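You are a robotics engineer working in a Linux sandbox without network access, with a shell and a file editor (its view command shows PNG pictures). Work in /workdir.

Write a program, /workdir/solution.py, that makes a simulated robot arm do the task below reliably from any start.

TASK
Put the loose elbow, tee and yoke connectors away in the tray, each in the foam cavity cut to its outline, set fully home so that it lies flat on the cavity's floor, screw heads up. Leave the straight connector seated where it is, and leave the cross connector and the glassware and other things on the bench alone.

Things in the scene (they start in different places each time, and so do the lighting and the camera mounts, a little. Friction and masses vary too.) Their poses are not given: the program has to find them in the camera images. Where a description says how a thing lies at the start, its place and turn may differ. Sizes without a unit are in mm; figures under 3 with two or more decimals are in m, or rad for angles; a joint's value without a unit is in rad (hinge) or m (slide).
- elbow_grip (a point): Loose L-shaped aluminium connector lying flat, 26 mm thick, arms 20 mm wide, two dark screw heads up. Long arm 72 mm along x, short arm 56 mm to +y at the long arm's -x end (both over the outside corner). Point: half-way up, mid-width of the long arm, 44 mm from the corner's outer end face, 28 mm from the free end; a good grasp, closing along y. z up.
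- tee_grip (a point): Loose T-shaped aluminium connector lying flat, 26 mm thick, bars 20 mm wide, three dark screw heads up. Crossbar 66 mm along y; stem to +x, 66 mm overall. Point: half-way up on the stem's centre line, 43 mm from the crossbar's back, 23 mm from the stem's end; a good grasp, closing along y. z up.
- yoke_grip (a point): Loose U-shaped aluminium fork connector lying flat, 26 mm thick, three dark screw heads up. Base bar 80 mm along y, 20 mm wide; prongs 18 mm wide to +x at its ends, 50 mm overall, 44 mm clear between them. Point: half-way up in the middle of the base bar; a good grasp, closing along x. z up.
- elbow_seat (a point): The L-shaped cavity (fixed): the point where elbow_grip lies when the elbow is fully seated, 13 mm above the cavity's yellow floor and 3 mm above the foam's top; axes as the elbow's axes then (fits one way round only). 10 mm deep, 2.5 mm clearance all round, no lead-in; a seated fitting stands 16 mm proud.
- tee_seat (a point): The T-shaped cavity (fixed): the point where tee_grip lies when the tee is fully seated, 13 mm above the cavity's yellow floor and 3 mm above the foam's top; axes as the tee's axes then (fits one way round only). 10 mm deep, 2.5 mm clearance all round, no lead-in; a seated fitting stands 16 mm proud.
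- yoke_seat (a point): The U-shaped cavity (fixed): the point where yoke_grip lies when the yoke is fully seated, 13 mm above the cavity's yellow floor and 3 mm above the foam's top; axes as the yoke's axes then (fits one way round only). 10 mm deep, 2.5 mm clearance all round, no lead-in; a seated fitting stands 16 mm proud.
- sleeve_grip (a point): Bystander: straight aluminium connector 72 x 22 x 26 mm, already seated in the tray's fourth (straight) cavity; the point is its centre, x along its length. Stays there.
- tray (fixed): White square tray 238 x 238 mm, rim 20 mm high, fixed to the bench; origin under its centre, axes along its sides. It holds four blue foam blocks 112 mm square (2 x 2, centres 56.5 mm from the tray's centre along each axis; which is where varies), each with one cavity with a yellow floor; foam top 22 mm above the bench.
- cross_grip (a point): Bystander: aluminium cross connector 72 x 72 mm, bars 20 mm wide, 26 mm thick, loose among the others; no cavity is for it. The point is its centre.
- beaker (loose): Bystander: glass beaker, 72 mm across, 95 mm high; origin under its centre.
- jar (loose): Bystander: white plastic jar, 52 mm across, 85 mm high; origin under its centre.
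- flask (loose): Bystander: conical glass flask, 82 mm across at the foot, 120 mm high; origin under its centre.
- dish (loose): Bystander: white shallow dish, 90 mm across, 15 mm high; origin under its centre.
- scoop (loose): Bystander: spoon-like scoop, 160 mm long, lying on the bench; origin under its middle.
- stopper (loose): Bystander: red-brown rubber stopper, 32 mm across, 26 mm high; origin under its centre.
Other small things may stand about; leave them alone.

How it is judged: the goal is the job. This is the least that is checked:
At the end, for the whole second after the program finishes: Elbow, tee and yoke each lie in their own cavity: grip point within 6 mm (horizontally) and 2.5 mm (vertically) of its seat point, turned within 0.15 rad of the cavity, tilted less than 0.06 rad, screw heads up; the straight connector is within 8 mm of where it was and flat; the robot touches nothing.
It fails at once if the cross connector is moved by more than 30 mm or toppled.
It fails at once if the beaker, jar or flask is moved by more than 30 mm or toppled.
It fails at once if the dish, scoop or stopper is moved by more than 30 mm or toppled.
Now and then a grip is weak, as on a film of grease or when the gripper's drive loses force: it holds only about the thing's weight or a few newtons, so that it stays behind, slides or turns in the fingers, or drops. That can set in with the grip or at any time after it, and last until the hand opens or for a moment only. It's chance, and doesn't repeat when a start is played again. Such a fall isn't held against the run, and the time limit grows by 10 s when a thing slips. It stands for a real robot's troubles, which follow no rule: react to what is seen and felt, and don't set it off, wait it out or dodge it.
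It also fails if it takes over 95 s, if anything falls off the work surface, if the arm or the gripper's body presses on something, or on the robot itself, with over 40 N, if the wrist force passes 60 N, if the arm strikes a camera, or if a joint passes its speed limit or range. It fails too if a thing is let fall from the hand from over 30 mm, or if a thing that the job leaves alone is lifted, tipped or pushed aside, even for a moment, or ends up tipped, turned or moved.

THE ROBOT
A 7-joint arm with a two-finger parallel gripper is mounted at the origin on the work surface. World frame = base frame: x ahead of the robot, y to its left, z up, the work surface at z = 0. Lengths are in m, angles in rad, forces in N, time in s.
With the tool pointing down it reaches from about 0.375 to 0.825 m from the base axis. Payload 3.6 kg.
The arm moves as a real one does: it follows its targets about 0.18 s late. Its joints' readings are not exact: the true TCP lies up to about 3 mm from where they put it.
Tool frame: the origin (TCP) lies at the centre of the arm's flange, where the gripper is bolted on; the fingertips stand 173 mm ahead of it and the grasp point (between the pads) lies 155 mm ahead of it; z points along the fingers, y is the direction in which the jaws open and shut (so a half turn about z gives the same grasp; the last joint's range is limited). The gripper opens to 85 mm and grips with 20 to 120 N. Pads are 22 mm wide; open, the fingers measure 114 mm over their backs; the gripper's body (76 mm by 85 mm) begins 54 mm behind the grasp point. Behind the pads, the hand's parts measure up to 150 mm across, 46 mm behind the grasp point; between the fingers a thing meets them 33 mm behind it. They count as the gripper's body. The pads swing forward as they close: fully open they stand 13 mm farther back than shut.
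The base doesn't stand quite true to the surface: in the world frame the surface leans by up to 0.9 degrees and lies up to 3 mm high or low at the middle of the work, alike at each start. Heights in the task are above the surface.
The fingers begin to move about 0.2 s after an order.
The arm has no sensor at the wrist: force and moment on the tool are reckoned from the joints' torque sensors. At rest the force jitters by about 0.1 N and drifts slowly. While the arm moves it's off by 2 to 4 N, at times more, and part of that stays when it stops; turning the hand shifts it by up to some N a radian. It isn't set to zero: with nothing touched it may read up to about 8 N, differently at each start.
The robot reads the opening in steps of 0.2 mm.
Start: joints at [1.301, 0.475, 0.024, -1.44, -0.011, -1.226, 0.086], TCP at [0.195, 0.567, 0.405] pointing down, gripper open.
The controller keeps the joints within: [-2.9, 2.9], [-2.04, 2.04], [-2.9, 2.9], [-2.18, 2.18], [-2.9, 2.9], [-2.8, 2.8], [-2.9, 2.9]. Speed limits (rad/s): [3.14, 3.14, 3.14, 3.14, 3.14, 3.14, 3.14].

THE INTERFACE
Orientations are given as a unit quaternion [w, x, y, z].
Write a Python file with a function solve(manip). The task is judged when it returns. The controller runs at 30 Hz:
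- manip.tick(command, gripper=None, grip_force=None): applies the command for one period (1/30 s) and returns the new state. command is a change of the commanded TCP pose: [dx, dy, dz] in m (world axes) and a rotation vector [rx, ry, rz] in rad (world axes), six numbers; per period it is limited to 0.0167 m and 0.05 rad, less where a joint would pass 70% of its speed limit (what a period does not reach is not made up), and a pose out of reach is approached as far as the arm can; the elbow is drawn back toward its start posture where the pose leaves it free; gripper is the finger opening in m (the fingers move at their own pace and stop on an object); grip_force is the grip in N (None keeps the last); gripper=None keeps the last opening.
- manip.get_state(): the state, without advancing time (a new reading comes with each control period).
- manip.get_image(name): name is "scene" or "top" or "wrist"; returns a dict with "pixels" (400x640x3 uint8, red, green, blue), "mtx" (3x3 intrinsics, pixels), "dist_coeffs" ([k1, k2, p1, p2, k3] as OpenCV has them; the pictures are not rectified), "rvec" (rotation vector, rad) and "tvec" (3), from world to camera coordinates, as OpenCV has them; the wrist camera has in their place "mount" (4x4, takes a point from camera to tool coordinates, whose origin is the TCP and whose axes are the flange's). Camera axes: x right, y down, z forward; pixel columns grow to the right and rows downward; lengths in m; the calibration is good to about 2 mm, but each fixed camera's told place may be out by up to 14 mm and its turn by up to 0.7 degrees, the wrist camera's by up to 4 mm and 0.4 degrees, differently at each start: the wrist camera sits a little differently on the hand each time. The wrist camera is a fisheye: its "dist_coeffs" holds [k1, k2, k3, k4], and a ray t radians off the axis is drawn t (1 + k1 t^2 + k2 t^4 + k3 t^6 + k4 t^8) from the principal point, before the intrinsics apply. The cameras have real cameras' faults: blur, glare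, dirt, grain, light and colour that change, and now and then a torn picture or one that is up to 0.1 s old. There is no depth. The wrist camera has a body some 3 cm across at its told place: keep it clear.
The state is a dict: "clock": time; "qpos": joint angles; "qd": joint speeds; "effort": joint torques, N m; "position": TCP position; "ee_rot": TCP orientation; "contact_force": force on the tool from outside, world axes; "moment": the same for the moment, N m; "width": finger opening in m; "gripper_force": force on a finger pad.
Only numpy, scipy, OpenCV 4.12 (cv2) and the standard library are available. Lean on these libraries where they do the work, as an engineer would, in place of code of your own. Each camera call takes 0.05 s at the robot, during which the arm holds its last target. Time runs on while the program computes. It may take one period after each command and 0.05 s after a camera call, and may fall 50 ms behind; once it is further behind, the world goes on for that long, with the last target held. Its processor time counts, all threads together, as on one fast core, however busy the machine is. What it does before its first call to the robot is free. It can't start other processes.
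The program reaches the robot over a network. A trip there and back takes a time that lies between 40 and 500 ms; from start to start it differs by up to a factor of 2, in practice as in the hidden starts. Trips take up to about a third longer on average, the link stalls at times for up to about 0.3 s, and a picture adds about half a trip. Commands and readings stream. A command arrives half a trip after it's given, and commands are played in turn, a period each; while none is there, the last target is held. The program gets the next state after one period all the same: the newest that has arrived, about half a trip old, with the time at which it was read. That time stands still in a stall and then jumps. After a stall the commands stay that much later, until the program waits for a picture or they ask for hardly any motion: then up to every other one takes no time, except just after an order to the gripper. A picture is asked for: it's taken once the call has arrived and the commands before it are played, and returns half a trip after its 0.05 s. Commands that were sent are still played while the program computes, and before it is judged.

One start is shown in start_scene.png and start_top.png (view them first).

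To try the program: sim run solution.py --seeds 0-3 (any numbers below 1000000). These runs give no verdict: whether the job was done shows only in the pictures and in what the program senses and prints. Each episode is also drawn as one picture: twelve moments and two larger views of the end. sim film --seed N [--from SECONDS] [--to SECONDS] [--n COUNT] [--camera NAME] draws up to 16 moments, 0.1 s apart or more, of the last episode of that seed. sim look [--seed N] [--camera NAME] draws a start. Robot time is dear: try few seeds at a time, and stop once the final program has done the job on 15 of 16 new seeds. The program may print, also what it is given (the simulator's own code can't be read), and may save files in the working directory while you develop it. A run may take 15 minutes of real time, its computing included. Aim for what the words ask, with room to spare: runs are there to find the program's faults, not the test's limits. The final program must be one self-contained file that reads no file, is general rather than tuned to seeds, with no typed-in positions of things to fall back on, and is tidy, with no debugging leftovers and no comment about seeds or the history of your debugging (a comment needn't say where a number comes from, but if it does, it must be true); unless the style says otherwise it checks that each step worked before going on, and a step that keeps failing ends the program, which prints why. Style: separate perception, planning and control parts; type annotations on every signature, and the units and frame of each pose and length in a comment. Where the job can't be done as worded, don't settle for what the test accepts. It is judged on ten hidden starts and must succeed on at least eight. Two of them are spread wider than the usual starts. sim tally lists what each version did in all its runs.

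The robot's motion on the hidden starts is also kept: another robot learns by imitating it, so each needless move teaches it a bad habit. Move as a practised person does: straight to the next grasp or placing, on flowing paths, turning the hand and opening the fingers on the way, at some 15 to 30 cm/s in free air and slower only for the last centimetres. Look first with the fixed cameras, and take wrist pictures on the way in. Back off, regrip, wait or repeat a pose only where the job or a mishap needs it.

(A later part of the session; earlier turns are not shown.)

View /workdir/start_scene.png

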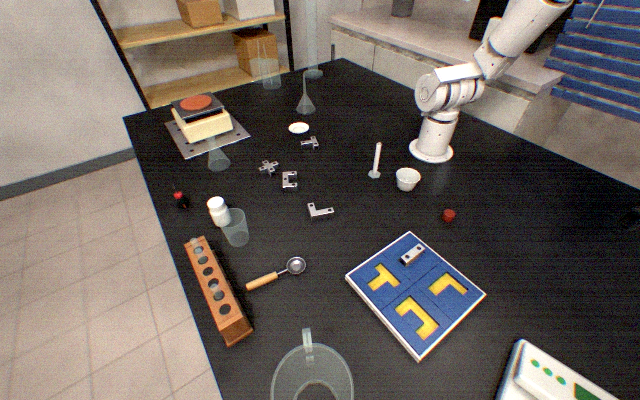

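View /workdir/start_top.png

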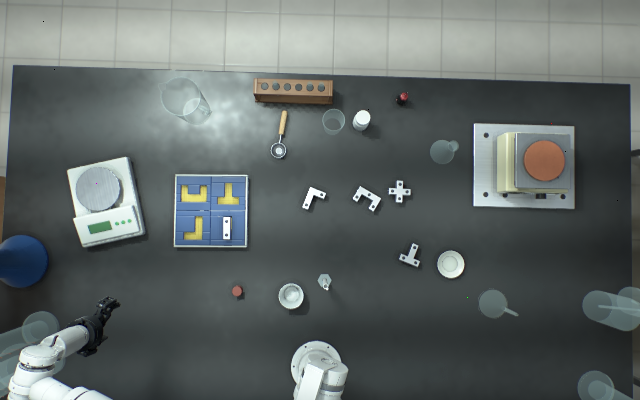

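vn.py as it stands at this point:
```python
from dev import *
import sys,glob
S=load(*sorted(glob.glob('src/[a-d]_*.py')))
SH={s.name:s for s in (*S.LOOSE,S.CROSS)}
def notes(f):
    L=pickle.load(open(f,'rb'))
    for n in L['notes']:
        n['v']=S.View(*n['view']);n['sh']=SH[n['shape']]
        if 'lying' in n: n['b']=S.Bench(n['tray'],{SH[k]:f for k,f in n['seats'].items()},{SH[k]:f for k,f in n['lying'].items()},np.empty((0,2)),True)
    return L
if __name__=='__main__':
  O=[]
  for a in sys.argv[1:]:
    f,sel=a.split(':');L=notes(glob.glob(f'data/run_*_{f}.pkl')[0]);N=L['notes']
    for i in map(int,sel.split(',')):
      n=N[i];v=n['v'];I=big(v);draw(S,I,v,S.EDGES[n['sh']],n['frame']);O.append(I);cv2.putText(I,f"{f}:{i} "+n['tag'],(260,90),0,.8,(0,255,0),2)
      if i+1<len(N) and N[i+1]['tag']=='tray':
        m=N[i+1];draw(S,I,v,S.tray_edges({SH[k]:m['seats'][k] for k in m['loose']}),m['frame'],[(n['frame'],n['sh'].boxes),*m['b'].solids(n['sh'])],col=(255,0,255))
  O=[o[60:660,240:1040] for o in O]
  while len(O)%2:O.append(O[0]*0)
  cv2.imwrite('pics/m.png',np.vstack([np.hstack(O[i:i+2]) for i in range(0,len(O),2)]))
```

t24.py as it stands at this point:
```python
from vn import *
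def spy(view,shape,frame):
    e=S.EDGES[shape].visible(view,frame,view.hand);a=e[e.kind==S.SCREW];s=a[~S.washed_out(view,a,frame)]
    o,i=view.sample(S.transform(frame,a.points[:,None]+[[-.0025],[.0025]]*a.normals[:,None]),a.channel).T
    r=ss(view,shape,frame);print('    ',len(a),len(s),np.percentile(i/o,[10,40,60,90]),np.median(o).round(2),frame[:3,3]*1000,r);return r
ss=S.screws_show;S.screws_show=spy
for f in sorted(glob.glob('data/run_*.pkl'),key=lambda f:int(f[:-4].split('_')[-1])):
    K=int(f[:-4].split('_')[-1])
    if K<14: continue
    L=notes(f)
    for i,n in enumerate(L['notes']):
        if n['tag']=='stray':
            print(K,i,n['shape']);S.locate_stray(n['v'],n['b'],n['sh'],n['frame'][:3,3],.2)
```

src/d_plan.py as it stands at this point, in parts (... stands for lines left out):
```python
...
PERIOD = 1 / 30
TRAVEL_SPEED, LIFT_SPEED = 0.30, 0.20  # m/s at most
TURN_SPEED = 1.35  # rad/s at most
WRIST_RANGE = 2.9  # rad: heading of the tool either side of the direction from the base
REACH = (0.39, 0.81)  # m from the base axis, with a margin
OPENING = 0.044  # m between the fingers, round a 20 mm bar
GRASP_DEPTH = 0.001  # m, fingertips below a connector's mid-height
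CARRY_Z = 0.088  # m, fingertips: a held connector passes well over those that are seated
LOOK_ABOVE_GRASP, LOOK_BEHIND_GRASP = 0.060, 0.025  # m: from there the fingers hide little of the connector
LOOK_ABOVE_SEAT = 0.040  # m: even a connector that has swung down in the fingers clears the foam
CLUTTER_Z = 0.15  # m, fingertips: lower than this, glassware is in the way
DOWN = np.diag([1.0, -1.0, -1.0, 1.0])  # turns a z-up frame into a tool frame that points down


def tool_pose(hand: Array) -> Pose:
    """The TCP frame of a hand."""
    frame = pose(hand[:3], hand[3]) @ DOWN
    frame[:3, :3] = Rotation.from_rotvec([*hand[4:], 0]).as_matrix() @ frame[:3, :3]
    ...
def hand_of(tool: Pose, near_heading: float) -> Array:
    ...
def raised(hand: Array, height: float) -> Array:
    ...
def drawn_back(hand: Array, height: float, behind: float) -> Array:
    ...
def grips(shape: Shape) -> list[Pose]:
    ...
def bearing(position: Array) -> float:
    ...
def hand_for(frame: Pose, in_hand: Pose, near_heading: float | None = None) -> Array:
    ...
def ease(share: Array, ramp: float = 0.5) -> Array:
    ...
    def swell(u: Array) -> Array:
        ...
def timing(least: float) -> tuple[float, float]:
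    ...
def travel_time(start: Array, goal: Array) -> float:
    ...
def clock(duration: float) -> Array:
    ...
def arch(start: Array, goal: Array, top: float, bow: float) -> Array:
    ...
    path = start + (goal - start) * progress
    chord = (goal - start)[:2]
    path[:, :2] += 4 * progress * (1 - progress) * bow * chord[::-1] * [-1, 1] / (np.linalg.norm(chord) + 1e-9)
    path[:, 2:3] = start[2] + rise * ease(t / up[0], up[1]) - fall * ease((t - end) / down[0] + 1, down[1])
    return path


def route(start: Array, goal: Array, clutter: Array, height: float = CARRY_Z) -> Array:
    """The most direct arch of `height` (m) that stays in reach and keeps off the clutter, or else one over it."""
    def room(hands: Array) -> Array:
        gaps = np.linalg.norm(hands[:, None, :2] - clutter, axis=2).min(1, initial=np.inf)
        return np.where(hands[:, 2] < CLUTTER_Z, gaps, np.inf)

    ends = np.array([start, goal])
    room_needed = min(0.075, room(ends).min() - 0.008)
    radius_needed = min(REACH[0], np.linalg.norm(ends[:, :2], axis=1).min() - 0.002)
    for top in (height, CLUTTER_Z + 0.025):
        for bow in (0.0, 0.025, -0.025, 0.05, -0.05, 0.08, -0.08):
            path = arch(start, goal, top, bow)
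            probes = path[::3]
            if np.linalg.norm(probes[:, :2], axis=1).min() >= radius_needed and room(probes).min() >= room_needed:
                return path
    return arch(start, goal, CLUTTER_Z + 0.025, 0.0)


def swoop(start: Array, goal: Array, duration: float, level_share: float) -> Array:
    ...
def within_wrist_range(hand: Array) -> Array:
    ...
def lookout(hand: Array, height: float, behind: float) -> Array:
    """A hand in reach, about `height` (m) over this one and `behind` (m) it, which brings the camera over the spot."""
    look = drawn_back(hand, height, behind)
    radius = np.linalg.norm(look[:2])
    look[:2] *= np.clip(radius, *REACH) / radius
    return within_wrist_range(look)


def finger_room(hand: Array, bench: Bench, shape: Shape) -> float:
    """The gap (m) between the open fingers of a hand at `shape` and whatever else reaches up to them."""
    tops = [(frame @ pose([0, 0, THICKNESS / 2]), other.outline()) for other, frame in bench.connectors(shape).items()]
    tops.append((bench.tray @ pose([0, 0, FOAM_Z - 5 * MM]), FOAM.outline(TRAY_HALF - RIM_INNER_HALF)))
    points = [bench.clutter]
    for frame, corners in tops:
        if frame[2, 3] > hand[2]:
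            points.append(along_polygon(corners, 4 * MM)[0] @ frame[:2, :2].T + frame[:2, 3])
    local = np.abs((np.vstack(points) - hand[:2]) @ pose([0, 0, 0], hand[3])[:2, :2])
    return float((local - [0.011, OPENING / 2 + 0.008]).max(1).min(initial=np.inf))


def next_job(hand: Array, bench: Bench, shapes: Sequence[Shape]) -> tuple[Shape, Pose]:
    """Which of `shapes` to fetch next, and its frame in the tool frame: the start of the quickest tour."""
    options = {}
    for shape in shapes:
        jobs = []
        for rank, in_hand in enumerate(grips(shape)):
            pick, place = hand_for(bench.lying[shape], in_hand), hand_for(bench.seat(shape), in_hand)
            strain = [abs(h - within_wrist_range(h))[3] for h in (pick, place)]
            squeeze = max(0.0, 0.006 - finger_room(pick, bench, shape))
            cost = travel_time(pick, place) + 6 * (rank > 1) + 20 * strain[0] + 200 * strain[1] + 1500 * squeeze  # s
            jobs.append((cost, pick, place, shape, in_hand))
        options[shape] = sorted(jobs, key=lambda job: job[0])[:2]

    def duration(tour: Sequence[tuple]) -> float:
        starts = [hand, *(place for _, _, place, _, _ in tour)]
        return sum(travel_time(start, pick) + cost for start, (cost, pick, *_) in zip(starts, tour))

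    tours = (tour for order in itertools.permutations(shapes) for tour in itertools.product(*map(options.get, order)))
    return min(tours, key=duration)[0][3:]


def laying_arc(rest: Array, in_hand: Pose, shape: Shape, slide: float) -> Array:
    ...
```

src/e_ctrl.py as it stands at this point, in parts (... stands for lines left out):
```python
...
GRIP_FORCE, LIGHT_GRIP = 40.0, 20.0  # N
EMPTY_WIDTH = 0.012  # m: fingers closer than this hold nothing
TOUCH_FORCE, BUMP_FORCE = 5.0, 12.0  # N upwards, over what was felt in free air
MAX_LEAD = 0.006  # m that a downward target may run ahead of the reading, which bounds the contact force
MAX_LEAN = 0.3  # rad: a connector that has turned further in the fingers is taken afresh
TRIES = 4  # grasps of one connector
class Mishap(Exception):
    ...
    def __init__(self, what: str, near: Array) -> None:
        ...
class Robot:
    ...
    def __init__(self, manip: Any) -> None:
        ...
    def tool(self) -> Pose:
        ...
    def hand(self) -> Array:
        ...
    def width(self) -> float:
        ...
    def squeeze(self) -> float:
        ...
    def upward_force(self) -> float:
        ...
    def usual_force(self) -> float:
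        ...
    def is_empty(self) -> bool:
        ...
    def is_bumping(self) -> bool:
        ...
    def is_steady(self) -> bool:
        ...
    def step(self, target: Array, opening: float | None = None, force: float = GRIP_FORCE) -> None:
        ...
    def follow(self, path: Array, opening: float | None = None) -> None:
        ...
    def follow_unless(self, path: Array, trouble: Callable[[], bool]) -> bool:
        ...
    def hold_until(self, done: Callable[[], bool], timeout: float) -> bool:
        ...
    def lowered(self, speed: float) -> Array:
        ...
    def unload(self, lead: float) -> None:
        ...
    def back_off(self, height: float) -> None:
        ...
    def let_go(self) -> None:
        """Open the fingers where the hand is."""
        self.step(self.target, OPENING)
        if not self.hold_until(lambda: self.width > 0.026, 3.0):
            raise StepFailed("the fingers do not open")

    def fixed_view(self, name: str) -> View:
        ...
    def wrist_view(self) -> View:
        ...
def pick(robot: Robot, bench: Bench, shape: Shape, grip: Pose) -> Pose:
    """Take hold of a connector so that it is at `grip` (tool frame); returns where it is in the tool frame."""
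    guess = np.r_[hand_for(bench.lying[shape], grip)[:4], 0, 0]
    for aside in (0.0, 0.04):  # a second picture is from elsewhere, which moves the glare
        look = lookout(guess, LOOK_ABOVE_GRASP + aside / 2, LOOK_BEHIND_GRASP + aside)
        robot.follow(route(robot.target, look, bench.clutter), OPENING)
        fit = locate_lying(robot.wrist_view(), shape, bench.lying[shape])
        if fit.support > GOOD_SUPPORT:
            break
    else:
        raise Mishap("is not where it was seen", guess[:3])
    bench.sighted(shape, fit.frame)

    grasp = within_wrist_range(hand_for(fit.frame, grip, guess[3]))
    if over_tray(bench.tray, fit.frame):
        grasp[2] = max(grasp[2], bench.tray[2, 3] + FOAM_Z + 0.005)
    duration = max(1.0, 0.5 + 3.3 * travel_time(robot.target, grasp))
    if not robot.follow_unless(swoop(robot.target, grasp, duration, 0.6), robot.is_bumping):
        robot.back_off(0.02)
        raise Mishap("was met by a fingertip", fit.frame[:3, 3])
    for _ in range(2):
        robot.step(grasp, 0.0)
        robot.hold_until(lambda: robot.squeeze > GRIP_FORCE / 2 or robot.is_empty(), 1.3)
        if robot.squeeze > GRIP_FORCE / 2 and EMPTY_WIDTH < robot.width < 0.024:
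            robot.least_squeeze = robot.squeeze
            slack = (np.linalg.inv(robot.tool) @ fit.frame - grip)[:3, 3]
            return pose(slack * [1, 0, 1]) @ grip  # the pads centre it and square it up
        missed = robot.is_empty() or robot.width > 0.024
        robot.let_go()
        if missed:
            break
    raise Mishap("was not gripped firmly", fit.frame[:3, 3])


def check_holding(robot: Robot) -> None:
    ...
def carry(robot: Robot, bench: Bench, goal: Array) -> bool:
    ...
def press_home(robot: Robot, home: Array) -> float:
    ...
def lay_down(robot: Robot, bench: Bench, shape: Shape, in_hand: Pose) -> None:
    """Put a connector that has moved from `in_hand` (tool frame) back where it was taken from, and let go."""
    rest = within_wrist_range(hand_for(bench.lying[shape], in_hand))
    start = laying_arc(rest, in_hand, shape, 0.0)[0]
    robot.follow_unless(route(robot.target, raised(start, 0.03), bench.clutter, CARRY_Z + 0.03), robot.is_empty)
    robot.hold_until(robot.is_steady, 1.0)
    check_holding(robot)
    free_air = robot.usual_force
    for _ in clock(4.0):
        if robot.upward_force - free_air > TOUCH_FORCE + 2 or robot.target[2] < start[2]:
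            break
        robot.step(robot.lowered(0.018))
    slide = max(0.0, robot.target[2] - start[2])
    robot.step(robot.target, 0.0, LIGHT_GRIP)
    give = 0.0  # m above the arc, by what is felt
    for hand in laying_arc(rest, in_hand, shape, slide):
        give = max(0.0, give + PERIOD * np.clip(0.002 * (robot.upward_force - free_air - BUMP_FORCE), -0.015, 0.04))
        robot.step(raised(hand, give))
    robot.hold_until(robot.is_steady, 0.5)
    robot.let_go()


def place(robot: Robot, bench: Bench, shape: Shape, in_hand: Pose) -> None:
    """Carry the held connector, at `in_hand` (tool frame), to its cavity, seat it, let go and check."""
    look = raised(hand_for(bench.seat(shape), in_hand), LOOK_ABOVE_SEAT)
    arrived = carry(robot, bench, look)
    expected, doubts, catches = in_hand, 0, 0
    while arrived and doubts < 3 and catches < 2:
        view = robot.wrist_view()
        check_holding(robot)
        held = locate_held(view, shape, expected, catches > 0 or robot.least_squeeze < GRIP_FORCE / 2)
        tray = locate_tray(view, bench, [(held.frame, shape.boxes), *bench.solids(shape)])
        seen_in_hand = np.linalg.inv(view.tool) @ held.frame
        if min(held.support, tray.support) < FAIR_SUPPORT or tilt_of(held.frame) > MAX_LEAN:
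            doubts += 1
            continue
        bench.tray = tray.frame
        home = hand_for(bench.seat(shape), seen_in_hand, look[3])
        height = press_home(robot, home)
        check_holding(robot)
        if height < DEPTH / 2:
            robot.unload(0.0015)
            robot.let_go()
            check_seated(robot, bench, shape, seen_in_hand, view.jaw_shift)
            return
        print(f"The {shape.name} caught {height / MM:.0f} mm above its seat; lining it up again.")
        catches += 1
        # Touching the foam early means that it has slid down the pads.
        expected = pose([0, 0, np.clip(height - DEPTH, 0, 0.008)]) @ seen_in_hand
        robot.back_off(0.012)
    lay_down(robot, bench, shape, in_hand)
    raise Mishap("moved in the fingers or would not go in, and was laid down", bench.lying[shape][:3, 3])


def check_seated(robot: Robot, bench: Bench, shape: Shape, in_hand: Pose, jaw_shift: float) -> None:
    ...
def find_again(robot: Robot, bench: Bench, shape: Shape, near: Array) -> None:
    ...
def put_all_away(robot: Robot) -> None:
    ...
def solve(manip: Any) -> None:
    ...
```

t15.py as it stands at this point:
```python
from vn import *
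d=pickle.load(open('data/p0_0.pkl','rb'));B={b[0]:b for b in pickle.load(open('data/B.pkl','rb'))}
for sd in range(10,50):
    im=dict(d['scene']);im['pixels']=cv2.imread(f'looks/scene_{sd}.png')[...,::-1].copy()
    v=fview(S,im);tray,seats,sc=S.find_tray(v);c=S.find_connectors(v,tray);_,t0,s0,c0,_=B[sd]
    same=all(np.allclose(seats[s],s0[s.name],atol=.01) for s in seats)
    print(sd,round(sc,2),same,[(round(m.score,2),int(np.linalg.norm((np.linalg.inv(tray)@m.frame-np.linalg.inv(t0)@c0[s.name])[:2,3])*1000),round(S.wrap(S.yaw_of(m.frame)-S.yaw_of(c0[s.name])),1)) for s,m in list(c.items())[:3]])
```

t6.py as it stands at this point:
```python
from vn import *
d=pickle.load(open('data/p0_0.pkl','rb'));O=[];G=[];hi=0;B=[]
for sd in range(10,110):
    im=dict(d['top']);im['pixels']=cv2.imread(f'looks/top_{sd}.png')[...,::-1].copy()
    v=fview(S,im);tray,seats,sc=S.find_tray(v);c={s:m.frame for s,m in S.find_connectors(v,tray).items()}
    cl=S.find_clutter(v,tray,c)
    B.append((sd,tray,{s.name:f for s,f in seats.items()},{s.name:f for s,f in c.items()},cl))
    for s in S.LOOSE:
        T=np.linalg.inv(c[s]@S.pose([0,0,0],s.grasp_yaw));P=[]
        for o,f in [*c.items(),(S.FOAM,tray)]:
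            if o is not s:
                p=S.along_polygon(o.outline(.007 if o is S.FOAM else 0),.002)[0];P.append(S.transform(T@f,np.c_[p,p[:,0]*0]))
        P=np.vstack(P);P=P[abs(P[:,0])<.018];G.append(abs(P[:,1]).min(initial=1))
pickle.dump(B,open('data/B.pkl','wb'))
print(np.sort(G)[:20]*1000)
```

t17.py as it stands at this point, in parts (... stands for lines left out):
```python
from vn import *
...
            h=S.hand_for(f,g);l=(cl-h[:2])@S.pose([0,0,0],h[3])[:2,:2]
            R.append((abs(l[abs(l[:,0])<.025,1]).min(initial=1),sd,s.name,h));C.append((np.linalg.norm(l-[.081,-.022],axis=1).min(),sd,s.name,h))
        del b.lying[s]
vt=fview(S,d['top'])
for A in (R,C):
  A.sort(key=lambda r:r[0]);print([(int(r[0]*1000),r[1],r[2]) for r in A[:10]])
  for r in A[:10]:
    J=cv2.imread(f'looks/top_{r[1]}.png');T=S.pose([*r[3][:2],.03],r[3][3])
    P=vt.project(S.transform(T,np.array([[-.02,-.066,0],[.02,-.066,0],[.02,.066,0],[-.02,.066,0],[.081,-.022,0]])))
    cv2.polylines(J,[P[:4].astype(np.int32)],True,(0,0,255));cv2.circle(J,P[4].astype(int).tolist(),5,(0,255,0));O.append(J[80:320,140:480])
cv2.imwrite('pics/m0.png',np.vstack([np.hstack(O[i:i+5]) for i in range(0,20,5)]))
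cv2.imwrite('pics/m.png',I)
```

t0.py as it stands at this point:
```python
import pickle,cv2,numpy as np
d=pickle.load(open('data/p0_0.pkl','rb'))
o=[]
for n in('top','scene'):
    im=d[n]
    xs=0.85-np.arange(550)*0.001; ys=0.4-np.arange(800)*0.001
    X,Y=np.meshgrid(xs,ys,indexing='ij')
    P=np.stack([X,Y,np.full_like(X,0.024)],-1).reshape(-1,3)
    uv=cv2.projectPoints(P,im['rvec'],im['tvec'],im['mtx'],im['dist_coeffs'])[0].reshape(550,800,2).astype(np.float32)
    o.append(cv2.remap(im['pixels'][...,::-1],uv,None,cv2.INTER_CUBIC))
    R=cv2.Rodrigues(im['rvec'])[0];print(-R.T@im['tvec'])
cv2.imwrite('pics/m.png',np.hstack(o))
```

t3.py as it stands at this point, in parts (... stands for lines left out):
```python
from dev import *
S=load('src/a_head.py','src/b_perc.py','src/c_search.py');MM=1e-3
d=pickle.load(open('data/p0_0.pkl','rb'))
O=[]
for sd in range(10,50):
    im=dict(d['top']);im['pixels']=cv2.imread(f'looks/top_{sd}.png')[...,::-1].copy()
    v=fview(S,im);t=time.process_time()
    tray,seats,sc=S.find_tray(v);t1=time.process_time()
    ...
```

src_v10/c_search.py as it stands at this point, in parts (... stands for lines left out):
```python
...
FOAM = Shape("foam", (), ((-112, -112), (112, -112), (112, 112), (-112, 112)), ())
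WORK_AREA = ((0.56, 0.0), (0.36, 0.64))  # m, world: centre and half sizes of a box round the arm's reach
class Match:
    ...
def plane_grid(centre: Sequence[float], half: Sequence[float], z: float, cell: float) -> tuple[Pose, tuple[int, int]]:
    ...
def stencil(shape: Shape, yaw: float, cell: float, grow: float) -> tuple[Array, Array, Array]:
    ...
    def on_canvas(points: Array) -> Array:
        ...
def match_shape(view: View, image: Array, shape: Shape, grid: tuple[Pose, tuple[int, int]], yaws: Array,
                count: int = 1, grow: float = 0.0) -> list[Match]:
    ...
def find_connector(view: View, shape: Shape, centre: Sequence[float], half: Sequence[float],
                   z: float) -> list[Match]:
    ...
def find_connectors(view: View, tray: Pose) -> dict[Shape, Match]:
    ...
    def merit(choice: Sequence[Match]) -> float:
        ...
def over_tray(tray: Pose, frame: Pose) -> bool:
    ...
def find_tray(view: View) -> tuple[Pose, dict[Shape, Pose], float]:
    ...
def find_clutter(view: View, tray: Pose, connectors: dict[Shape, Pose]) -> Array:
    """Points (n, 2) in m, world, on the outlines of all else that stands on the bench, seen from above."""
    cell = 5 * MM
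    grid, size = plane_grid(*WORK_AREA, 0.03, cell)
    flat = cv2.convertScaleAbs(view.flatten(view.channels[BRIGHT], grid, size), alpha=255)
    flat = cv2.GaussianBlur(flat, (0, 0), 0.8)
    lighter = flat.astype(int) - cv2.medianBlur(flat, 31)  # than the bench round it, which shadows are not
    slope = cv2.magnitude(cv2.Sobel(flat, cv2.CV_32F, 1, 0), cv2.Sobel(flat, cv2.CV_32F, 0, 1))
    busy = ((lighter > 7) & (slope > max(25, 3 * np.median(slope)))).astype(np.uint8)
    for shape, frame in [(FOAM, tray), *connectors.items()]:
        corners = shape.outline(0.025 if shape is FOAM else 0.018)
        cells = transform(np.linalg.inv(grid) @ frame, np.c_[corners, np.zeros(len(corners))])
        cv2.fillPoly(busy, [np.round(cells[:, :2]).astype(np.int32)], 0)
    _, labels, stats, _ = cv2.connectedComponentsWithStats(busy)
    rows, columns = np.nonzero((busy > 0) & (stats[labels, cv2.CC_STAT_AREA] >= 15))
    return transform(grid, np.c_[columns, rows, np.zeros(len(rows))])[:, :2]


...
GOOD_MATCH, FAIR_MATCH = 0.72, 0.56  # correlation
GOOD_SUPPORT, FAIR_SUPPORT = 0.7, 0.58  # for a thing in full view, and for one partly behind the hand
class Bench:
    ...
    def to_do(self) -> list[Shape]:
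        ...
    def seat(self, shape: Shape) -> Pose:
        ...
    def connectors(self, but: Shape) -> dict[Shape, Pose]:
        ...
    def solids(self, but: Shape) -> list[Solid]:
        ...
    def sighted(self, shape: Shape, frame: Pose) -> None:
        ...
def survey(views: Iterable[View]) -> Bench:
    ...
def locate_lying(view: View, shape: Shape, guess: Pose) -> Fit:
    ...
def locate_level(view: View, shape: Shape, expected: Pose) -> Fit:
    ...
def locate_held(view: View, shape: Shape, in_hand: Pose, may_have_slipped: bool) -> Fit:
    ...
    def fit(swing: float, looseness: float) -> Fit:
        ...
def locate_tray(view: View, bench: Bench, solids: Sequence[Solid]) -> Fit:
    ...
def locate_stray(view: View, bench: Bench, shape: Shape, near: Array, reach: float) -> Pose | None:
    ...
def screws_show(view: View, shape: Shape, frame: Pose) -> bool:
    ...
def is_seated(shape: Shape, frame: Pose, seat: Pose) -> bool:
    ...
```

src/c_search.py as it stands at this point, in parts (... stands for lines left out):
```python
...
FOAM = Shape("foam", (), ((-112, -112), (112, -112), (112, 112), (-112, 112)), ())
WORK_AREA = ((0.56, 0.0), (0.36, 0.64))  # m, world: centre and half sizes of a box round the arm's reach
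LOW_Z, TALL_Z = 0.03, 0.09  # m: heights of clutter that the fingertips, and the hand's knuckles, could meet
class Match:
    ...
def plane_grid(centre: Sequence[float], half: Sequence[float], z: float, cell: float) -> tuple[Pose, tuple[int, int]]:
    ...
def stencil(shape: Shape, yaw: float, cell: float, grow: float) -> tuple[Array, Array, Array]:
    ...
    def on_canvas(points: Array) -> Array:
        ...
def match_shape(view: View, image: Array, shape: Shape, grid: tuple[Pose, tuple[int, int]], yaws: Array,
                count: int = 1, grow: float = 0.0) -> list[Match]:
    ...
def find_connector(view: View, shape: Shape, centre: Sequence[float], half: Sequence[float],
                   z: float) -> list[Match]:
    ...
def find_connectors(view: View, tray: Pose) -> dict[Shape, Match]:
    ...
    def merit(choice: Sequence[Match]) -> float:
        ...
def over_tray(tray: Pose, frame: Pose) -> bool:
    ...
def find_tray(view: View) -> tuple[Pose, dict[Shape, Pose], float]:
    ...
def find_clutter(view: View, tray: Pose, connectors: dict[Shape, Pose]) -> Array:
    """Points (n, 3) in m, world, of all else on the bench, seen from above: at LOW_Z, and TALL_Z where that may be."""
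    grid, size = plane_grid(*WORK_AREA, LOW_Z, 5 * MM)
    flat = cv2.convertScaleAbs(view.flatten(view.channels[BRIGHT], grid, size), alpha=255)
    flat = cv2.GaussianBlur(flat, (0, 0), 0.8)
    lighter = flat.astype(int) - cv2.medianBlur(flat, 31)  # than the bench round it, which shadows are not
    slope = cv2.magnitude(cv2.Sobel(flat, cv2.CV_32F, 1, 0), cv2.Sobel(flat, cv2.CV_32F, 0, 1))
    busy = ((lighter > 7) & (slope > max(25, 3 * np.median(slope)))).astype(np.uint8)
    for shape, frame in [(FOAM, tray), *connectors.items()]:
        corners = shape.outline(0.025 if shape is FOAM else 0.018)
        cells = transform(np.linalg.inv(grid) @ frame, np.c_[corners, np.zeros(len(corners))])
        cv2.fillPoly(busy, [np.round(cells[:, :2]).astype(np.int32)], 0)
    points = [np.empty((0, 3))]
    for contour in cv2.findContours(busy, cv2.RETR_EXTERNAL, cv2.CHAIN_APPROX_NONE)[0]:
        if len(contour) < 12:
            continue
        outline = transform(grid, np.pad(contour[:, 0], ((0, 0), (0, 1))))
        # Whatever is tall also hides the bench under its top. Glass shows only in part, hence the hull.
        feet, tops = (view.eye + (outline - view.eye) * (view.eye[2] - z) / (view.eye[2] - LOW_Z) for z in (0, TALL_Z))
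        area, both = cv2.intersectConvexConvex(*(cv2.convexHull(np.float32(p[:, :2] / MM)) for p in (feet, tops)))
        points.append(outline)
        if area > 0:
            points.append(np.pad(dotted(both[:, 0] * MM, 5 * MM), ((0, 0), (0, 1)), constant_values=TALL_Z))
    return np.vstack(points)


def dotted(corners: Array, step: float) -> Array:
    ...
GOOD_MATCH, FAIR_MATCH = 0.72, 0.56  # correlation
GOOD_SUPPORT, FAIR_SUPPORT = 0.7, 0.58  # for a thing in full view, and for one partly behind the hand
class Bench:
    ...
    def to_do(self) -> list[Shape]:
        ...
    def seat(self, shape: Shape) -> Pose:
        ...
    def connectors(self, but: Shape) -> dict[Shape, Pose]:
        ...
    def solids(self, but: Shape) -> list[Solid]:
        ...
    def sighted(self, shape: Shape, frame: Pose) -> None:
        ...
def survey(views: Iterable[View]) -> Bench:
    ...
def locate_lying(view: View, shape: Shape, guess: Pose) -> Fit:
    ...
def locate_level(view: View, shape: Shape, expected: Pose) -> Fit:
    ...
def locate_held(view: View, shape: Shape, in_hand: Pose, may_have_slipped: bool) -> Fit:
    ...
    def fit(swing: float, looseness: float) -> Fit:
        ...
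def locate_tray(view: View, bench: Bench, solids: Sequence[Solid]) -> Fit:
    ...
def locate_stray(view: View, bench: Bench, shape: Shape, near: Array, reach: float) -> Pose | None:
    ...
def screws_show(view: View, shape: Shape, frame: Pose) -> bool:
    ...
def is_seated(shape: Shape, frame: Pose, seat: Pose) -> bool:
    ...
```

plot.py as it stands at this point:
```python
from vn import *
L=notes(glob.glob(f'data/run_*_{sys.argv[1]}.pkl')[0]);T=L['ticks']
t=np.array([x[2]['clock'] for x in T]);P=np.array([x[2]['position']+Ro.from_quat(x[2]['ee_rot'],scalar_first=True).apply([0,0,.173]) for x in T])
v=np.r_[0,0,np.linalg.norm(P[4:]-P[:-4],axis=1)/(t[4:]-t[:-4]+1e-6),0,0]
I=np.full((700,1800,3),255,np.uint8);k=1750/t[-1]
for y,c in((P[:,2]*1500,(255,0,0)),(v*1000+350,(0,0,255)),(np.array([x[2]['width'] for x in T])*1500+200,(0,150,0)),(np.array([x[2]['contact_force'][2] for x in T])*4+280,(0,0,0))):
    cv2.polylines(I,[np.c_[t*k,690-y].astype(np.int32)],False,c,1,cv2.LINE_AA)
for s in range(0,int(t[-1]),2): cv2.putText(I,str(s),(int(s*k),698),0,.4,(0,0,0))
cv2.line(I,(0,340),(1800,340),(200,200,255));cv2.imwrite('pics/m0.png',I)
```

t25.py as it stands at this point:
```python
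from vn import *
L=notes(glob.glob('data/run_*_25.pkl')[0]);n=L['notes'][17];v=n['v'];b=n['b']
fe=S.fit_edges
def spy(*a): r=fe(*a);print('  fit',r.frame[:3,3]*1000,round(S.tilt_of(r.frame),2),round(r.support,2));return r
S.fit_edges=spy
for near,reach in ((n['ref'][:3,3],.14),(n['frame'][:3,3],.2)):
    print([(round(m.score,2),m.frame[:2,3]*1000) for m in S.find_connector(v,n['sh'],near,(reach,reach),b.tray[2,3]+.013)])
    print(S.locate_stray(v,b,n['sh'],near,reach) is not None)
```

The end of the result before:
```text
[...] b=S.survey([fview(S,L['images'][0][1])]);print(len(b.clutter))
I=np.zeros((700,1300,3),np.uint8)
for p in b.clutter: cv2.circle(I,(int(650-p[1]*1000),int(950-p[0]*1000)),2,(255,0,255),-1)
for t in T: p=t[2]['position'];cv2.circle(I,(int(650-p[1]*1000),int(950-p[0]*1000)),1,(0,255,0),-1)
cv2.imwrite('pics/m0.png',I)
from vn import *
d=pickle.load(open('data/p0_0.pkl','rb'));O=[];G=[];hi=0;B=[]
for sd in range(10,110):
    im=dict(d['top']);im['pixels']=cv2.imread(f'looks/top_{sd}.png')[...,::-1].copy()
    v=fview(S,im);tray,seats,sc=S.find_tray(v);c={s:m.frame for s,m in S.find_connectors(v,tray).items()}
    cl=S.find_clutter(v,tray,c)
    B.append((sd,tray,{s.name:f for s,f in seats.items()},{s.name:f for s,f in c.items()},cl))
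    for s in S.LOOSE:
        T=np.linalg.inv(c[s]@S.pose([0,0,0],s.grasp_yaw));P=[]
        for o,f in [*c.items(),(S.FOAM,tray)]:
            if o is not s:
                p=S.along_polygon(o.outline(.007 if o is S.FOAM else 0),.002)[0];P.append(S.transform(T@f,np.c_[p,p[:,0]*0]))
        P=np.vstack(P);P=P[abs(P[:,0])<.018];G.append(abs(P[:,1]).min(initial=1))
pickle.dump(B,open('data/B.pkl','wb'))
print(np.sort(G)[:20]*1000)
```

```bash
cd /workdir && python3 - <<'E'
def sub(f,a,b):
    s=open(f).read();assert s.count(a)==1,(f,a);open(f,'w').write(s.replace(a,b))
p='src/d_plan.py'
sub(p,"""    def room(hands: Array) -> Array:
        gaps = np.linalg.norm(hands[:, None, :2] - clutter, axis=2).min(1, initial=np.inf)
        return np.where(hands[:, 2] < CLUTTER_Z, gaps, np.inf)

    ends = np.array([start, goal])
    room_needed = min(0.075, room(ends).min() - 0.008)
""","""    def room(hands: Array, points: Array) -> float:
        return np.linalg.norm(hands[hands[:, 2] < CLUTTER_Z, None, :2] - points[:, :2], axis=2).min(initial=np.inf)

    ends = np.array([start, goal])
    if room(ends, tall(clutter)) < SWEEP:  # no room to turn down there
        height = max(height, GLASS_Z)
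    room_needed = min(SWEEP, room(ends, clutter) - 0.008)
""")
sub(p,"""            if np.linalg.norm(probes[:, :2], axis=1).min() >= radius_needed and room(probes).min() >= room_needed:
""","""            if np.linalg.norm(probes[:, :2], axis=1).min() >= radius_needed and room(probes, clutter) >= room_needed:
""")
sub(p,"""def route(start""",'''def tall(clutter: Array) -> Array:
    """Those points (n, 3) of the clutter (m, world) that the hand's knuckles and body could meet."""
    return clutter[clutter[:, 2] > (LOW_Z + TALL_Z) / 2]


def route(start''')
sub(p,"""CLUTTER_Z = 0.15  # m, fingertips: lower than this, glassware is in the way
""","""GLASS_Z = 0.135  # m, fingertips: a held connector passes over the beaker and the jar
CLUTTER_Z = 0.15  # m, fingertips: lower than this, some clutter may be in the way
SWEEP = 0.08  # m: radius that the hand and its load take up as they turn
FINGERS, KNUCKLES, BODY = (0.011, OPENING / 2 + 0.008), (0.020, 0.079), (0.042, 0.047)  # m: half sizes, tool x and y
""")
s=open(p).read()
a=s.index('def finger_room');b=s.index('def next_job')
s=s[:a]+'''def hand_room(hand: Array, bench: Bench, shape: Shape) -> float:
    """The gap (m) between an open hand that is down at `shape` and whatever else reaches up to it."""
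    tops = [(frame @ pose([0, 0, THICKNESS / 2]), other.outline()) for other, frame in bench.connectors(shape).items()]
    tops.append((bench.tray @ pose([0, 0, FOAM_Z - 5 * MM]), FOAM.outline(TRAY_HALF - RIM_INNER_HALF)))
    low = [dotted(corners, 4 * MM) @ frame[:2, :2].T + frame[:2, 3] for frame, corners in tops if frame[2, 3] > hand[2]]
    high = tall(bench.clutter)[:, :2]

    def gap(points: Array, half_sizes: tuple[float, float]) -> float:
        local = (points - hand[:2]) @ pose([0, 0, 0], hand[3])[:2, :2]
        return float((np.abs(local) - half_sizes).max(1).min(initial=np.inf))

    return min(gap(np.vstack([bench.clutter[:, :2], *low]), FINGERS), gap(high, KNUCKLES), gap(high, BODY))


'''+s[b:]
open(p,'w').write(s)
sub(p,"""            squeeze = max(0.0, 0.006 - finger_room(pick, bench, shape))
            cost = travel_time(pick, place) + 6 * (rank > 1) + 20 * strain[0] + 200 * strain[1] + 1500 * squeeze  # s
""","""            squeeze = sum(max(0.0, 0.006 - hand_room(h, bench, shape)) for h in (pick, place))
            # An off-centre grasp is a last resort, the more so if the fingers then hide the connector.
            risk = 0 if rank < 2 else 6 if heavy_side(shape, in_hand) > 0 else 12
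            cost = travel_time(pick, place) + risk + 20 * strain[0] + 200 * strain[1] + 1500 * squeeze  # s
""")
e='src/e_ctrl.py'
sub(e,"""            robot.unload(0.0015)
            robot.let_go()""","""            robot.let_go()""")
sub(e,'''        """Open the fingers where the hand is."""
''','''        """Open the fingers where the hand is, once the load is off: a loaded fingertip would kick the hand aside."""
        self.unload(0.001)
        self.follow(np.tile(self.target, (5, 1)))
''')
E
cat > t26.py <<'E'
from vn import *
d=pickle.load(open('data/p0_0.pkl','rb'));B=[];old={b[0]:b for b in pickle.load(open('data/B.pkl','rb'))};T=[];SC=[]
for sd in range(10,110):
    im=dict(d['top']);im['pixels']=cv2.imread(f'looks/top_{sd}.png')[...,::-1].copy()
    v=fview(S,im);t=time.time();tray,seats,sc=S.find_tray(v);m=S.find_connectors(v,tray);c={s:x.frame for s,x in m.items()}
    cl=S.find_clutter(v,tray,c);T.append(time.time()-t);SC.append([sc]+[x.score for x in m.values()])
    o=old[sd]
    if abs(tray-o[1]).max()>.01 or any(abs(seats[s]-o[2][s.name]).max()>.01 for s in seats) or any(abs(c[s]-o[3][s.name])[:3,3].max()>.004 for s in c): print('DIFF',sd)
    B.append((sd,tray,{s.name:f for s,f in seats.items()},{s.name:f for s,f in c.items()},cl))
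pickle.dump(B,open('data/B2.pkl','wb'));print(np.mean(T),np.min(SC,0))
E
cat > t27.py <<'E'
from vn import *
d=pickle.load(open('data/p0_0.pkl','rb'));vt=fview(S,d['top']);R=[];tops=[];TT=[]
for sd,tray,seats,c,cl in pickle.load(open('data/B2.pkl','rb')):
    b=S.Bench(tray,{SH[k]:f for k,f in seats.items()},{SH[k]:f for k,f in c.items()},cl);h=np.array([.195,.567,.23,1.24,0,0])
    while b.to_do:
        t=time.time();s,g=S.next_job(h,b,b.to_do);TT.append(time.time()-t);rank=[i for i,x in enumerate(S.grips(s)) if np.allclose(x,g)][0]
        p0=S.hand_for(b.lying[s],S.grips(s)[0]);p=S.hand_for(b.lying[s],g);h=S.hand_for(b.seat(s),g)
        R.append((min(S.hand_room(p0,b,s),S.hand_room(S.hand_for(b.seat(s),S.grips(s)[0]),b,s)),sd,s.name,rank,S.hand_room(p,b,s),S.hand_room(h,b,s),p,cl))
        tops.append(round(S.route(p,S.raised(h,.04),cl)[:,2].max(),3))
        del b.lying[s]
print(np.unique(tops,return_counts=True),max(TT));R.sort(key=lambda r:r[0]);O=[]
for r in R[:20]:
    print(r[1:4],np.round(np.array([r[0],r[4],r[5]])*1000))
    J=cv2.resize(cv2.imread(f'looks/top_{r[1]}.png'),None,fx=3,fy=3,interpolation=cv2.INTER_CUBIC);T=S.pose([*r[6][:2],.09],r[6][3])
    P=vt.project(S.transform(T,np.array([[-.02,-.075,0],[.02,-.075,0],[.02,.075,0],[-.02,.075,0]])))*3+1
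    cv2.polylines(J,[P.astype(np.int32)],True,(0,0,255))
    for p in vt.project(S.tall(r[7]))*3+1: cv2.circle(J,p.astype(int).tolist(),1,(0,255,0))
    c=P.mean(0).astype(int);o=J[c[1]-150:c[1]+150,c[0]-150:c[0]+150].copy();cv2.putText(o,f'{r[1]} {r[0]*1000:.0f} r{r[3]}',(5,20),0,.6,(0,255,255),2);O.append(o)
cv2.imwrite('pics/m.png',np.vstack([np.hstack(O[i:i+5]) for i in range(0,20,5)]))
E
export OMP_NUM_THREADS=1; python3 t26.py && python3 t27.py; python3 t24.py | grep -c True;  python3 t24.py | tail -22
```

View /workdir/pics/m.png

```text
0.713516538143158 [0.78 0.87 0.9  0.85 0.85]
(array([0.09, 0.14, 0.17]), array([282,  15,   3])) 0.027884244918823242
(12, 'elbow', 5) [-18.  21.  84.]
(66, 'tee', 4) [-15.  39.  70.]
(24, 'tee', 4) [-13.  37.  70.]
(95, 'yoke', 5) [-12.  46.  24.]
(68, 'tee', 3) [-10.  18.  70.]
(103, 'tee', 3) [-10.  44.  70.]
(57, 'elbow', 5) [-5.  0. 21.]
(37, 'tee', 4) [-2. 51. 61.]
(62, 'tee', 4) [-0.  8. 70.]
(49, 'tee', 4) [ 2. 32. 46.]
(29, 'elbow', 5) [ 2. 64. 52.]
(43, 'tee', 0) [ 3.  3. 72.]
(56, 'elbow', 0) [ 3. 37.  3.]
(48, 'yoke', 0) [ 4.  4. 32.]
(36, 'tee', 1) [ 5.  5. 43.]
(99, 'yoke', 1) [ 6. 78.  6.]
(28, 'yoke', 1) [ 7.  7. 62.]
(37, 'yoke', 1) [ 7.  7. 32.]
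(81, 'elbow', 1) [ 8.  8. 32.]
(39, 'tee', 0) [ 8.  8. 56.]
31
21 9 elbow
     28 28 [0.44 0.52 0.53 0.58] 1.0 [ 439.24 -147.02   11.13] True
     28 28 [0.44 0.52 0.53 0.58] 1.0 [ 439.23 -147.03   11.21] True
22 17 tee
     42 42 [0.27 0.35 0.36 0.42] 1.0 [503.05  23.29  14.79] True
     42 42 [0.27 0.35 0.36 0.42] 1.0 [503.02  23.28  14.86] True
     14 14 [0.64 0.84 0.94 1.33] 0.31 [591.68 330.63  20.68] False
23 8 tee
     42 42 [0.3  0.35 0.37 0.38] 0.99 [654.56 274.66  29.7 ] True
     42 42 [0.3  0.35 0.37 0.38] 0.99 [654.58 274.66  29.82] True
     42 42 [0.3  0.35 0.37 0.38] 0.99 [654.58 274.66  29.79] True
24 14 tee
     42 14 [0.6  0.96 1.   1.  ] 1.0 [512.54 202.89  18.88] True
25 5 yoke
     42 0 [0.88 0.89 0.9  0.93] 1.0 [ 452.85 -206.08   15.85] True
25 6 yoke
     42 0 [0.89 0.98 0.99 1.  ] 1.0 [ 453.41 -205.4    14.15] True
     42 0 [0.89 0.98 0.99 1.  ] 1.0 [ 453.41 -205.39   14.2 ] True
25 7 yoke
     42 5 [0.85 0.88 0.89 0.92] 1.0 [ 452.72 -205.71   16.71] True
     42 5 [0.85 0.88 0.89 0.92] 1.0 [ 452.75 -205.69   16.67] True
25 17 tee
```

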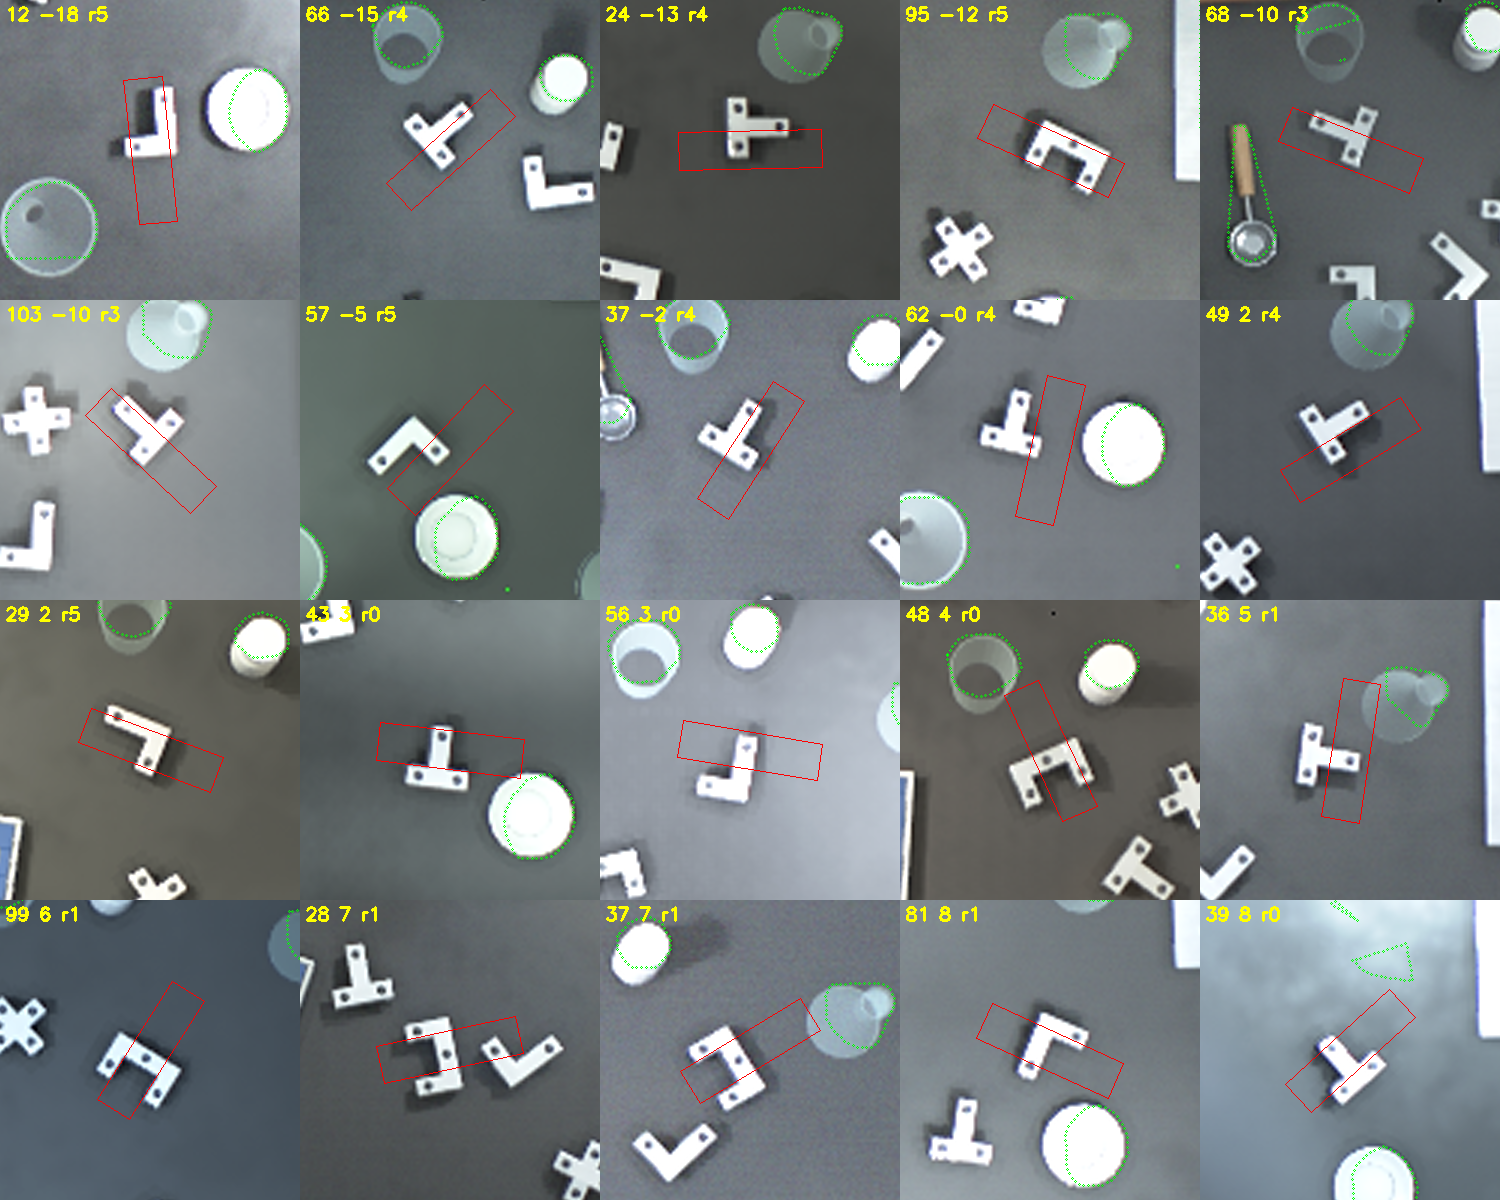

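```bash
cd /workdir && python3 - <<'E'
def sub(f,a,b):
    s=open(f).read();assert s.count(a)==1,(f,a);open(f,'w').write(s.replace(a,b))
c='src/c_search.py'
sub(c,"""    busy = ((lighter > 7) & (slope > max(25, 3 * np.median(slope)))).astype(np.uint8)
""","""    sharp = (lighter > 7) & (slope > max(25, 3 * np.median(slope)))
    faint = (lighter > 4) & (cv2.dilate(sharp.astype(np.uint8), np.ones((5, 5))) > 0)  # the rest of a glass
    busy = cv2.morphologyEx(faint.astype(np.uint8), cv2.MORPH_CLOSE, np.ones((3, 3)))
""")
sub(c,"if len(contour) < 12:","if len(contour) < 20:")
E
cat > t28.py <<'E'
from vn import *
d=pickle.load(open('data/p0_0.pkl','rb'));B=[];O=[]
for sd,tray,seats,c,_ in pickle.load(open('data/B2.pkl','rb')):
    im=dict(d['top']);J=cv2.imread(f'looks/top_{sd}.png');im['pixels']=J[...,::-1].copy();v=fview(S,im)
    cl=S.find_clutter(v,tray,{SH[k]:f for k,f in c.items()});B.append((sd,tray,seats,c,cl))
    J=cv2.resize(J,None,fx=1.5,fy=1.5)
    for p in v.project(S.tall(cl))*1.5: J[int(p[1]),int(p[0])]=(0,255,0)
    o=J[140:260,420:600].copy();cv2.putText(o,str(sd),(2,115),0,.4,(0,255,255));O.append(o)
pickle.dump(B,open('data/B2.pkl','wb'))
cv2.imwrite('pics/m0.png',np.vstack([np.hstack(O[i:i+10]) for i in range(0,100,10)]))
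E
cat > t29.py <<'E'
from vn import *
L=notes(glob.glob('data/run_*_25.pkl')[0]);n=L['notes'][17];v=n['v'];b=n['b']
for near,reach in ((n['ref'][:3,3],.14),(n['frame'][:3,3],.2)):
  for m in S.match_shape(v,v.channels[0],n['sh'],S.plane_grid(near,(reach,reach),b.tray[2,3]+.026,.006),np.radians(np.arange(0,360,15)),14): print(round(m.score,2),m.frame[:2,3]*1000,end='; ')
  print()
E
export OMP_NUM_THREADS=1; python3 t28.py; python3 t27.py; python3 t29.py
```

View /workdir/pics/m0.png

```text
(array([0.09, 0.14, 0.17]), array([278,  20,   2])) 0.02794170379638672
(104, 'yoke', 5) [-20.  -5.  54.]
(12, 'elbow', 5) [-18.  21.  84.]
(105, 'yoke', 0) [-18.  61. -18.]
(66, 'tee', 4) [-15.  39.  70.]
(68, 'tee', 3) [-12.  19.  70.]
(24, 'tee', 4) [-12.  37.  70.]
(102, 'yoke', 5) [-10.  51.  55.]
(95, 'yoke', 5) [-10.  44.  24.]
(103, 'tee', 3) [-9. 44. 70.]
(99, 'yoke', 5) [-5. 41. 41.]
(57, 'elbow', 5) [-5.  0. 21.]
(37, 'tee', 4) [-3. 51. 49.]
(39, 'tee', 0) [-3. -3. 56.]
(49, 'tee', 4) [-1. 31. 70.]
(62, 'tee', 4) [-0.  8. 70.]
(29, 'elbow', 5) [ 0. 64. 52.]
(36, 'tee', 4) [ 1. 33. 62.]
(56, 'elbow', 5) [ 2. 40. 71.]
(43, 'tee', 0) [ 3.  3. 72.]
(48, 'yoke', 0) [ 4.  4. 30.]
0.66 [ 617.25 -313.35]; 0.64 [ 653.25 -289.35]; 0.61 [ 623.25 -289.35]; 0.57 [ 641.25 -319.35]; 0.55 [ 563.25 -373.35]; 0.47 [ 599.25 -295.35]; 0.44 [ 503.25 -367.35]; 0.44 [ 599.25 -331.35]; 0.44 [ 599.25 -385.35]; 0.42 [ 641.25 -403.35]; 0.41 [ 527.25 -415.35]; 0.4 [ 473.25 -355.35]; 0.4 [ 509.25 -463.35]; 0.4 [ 575.25 -415.35]; 
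0.66 [ 615.88 -311.84]; 0.64 [ 657.88 -287.84]; 0.62 [ 627.88 -527.84]; 0.61 [ 621.88 -287.84]; 0.61 [ 645.88 -503.84]; 0.59 [ 657.88 -527.84]; 0.58 [ 651.88 -311.84]; 0.57 [ 639.88 -269.84]; 0.56 [ 615.88 -503.84]; 0.53 [ 687.88 -425.84]; 0.53 [ 693.88 -395.84]; 0.52 [ 669.88 -407.84]; 0.51 [ 561.88 -377.84]; 0.5 [ 717.88 -413.84];
```

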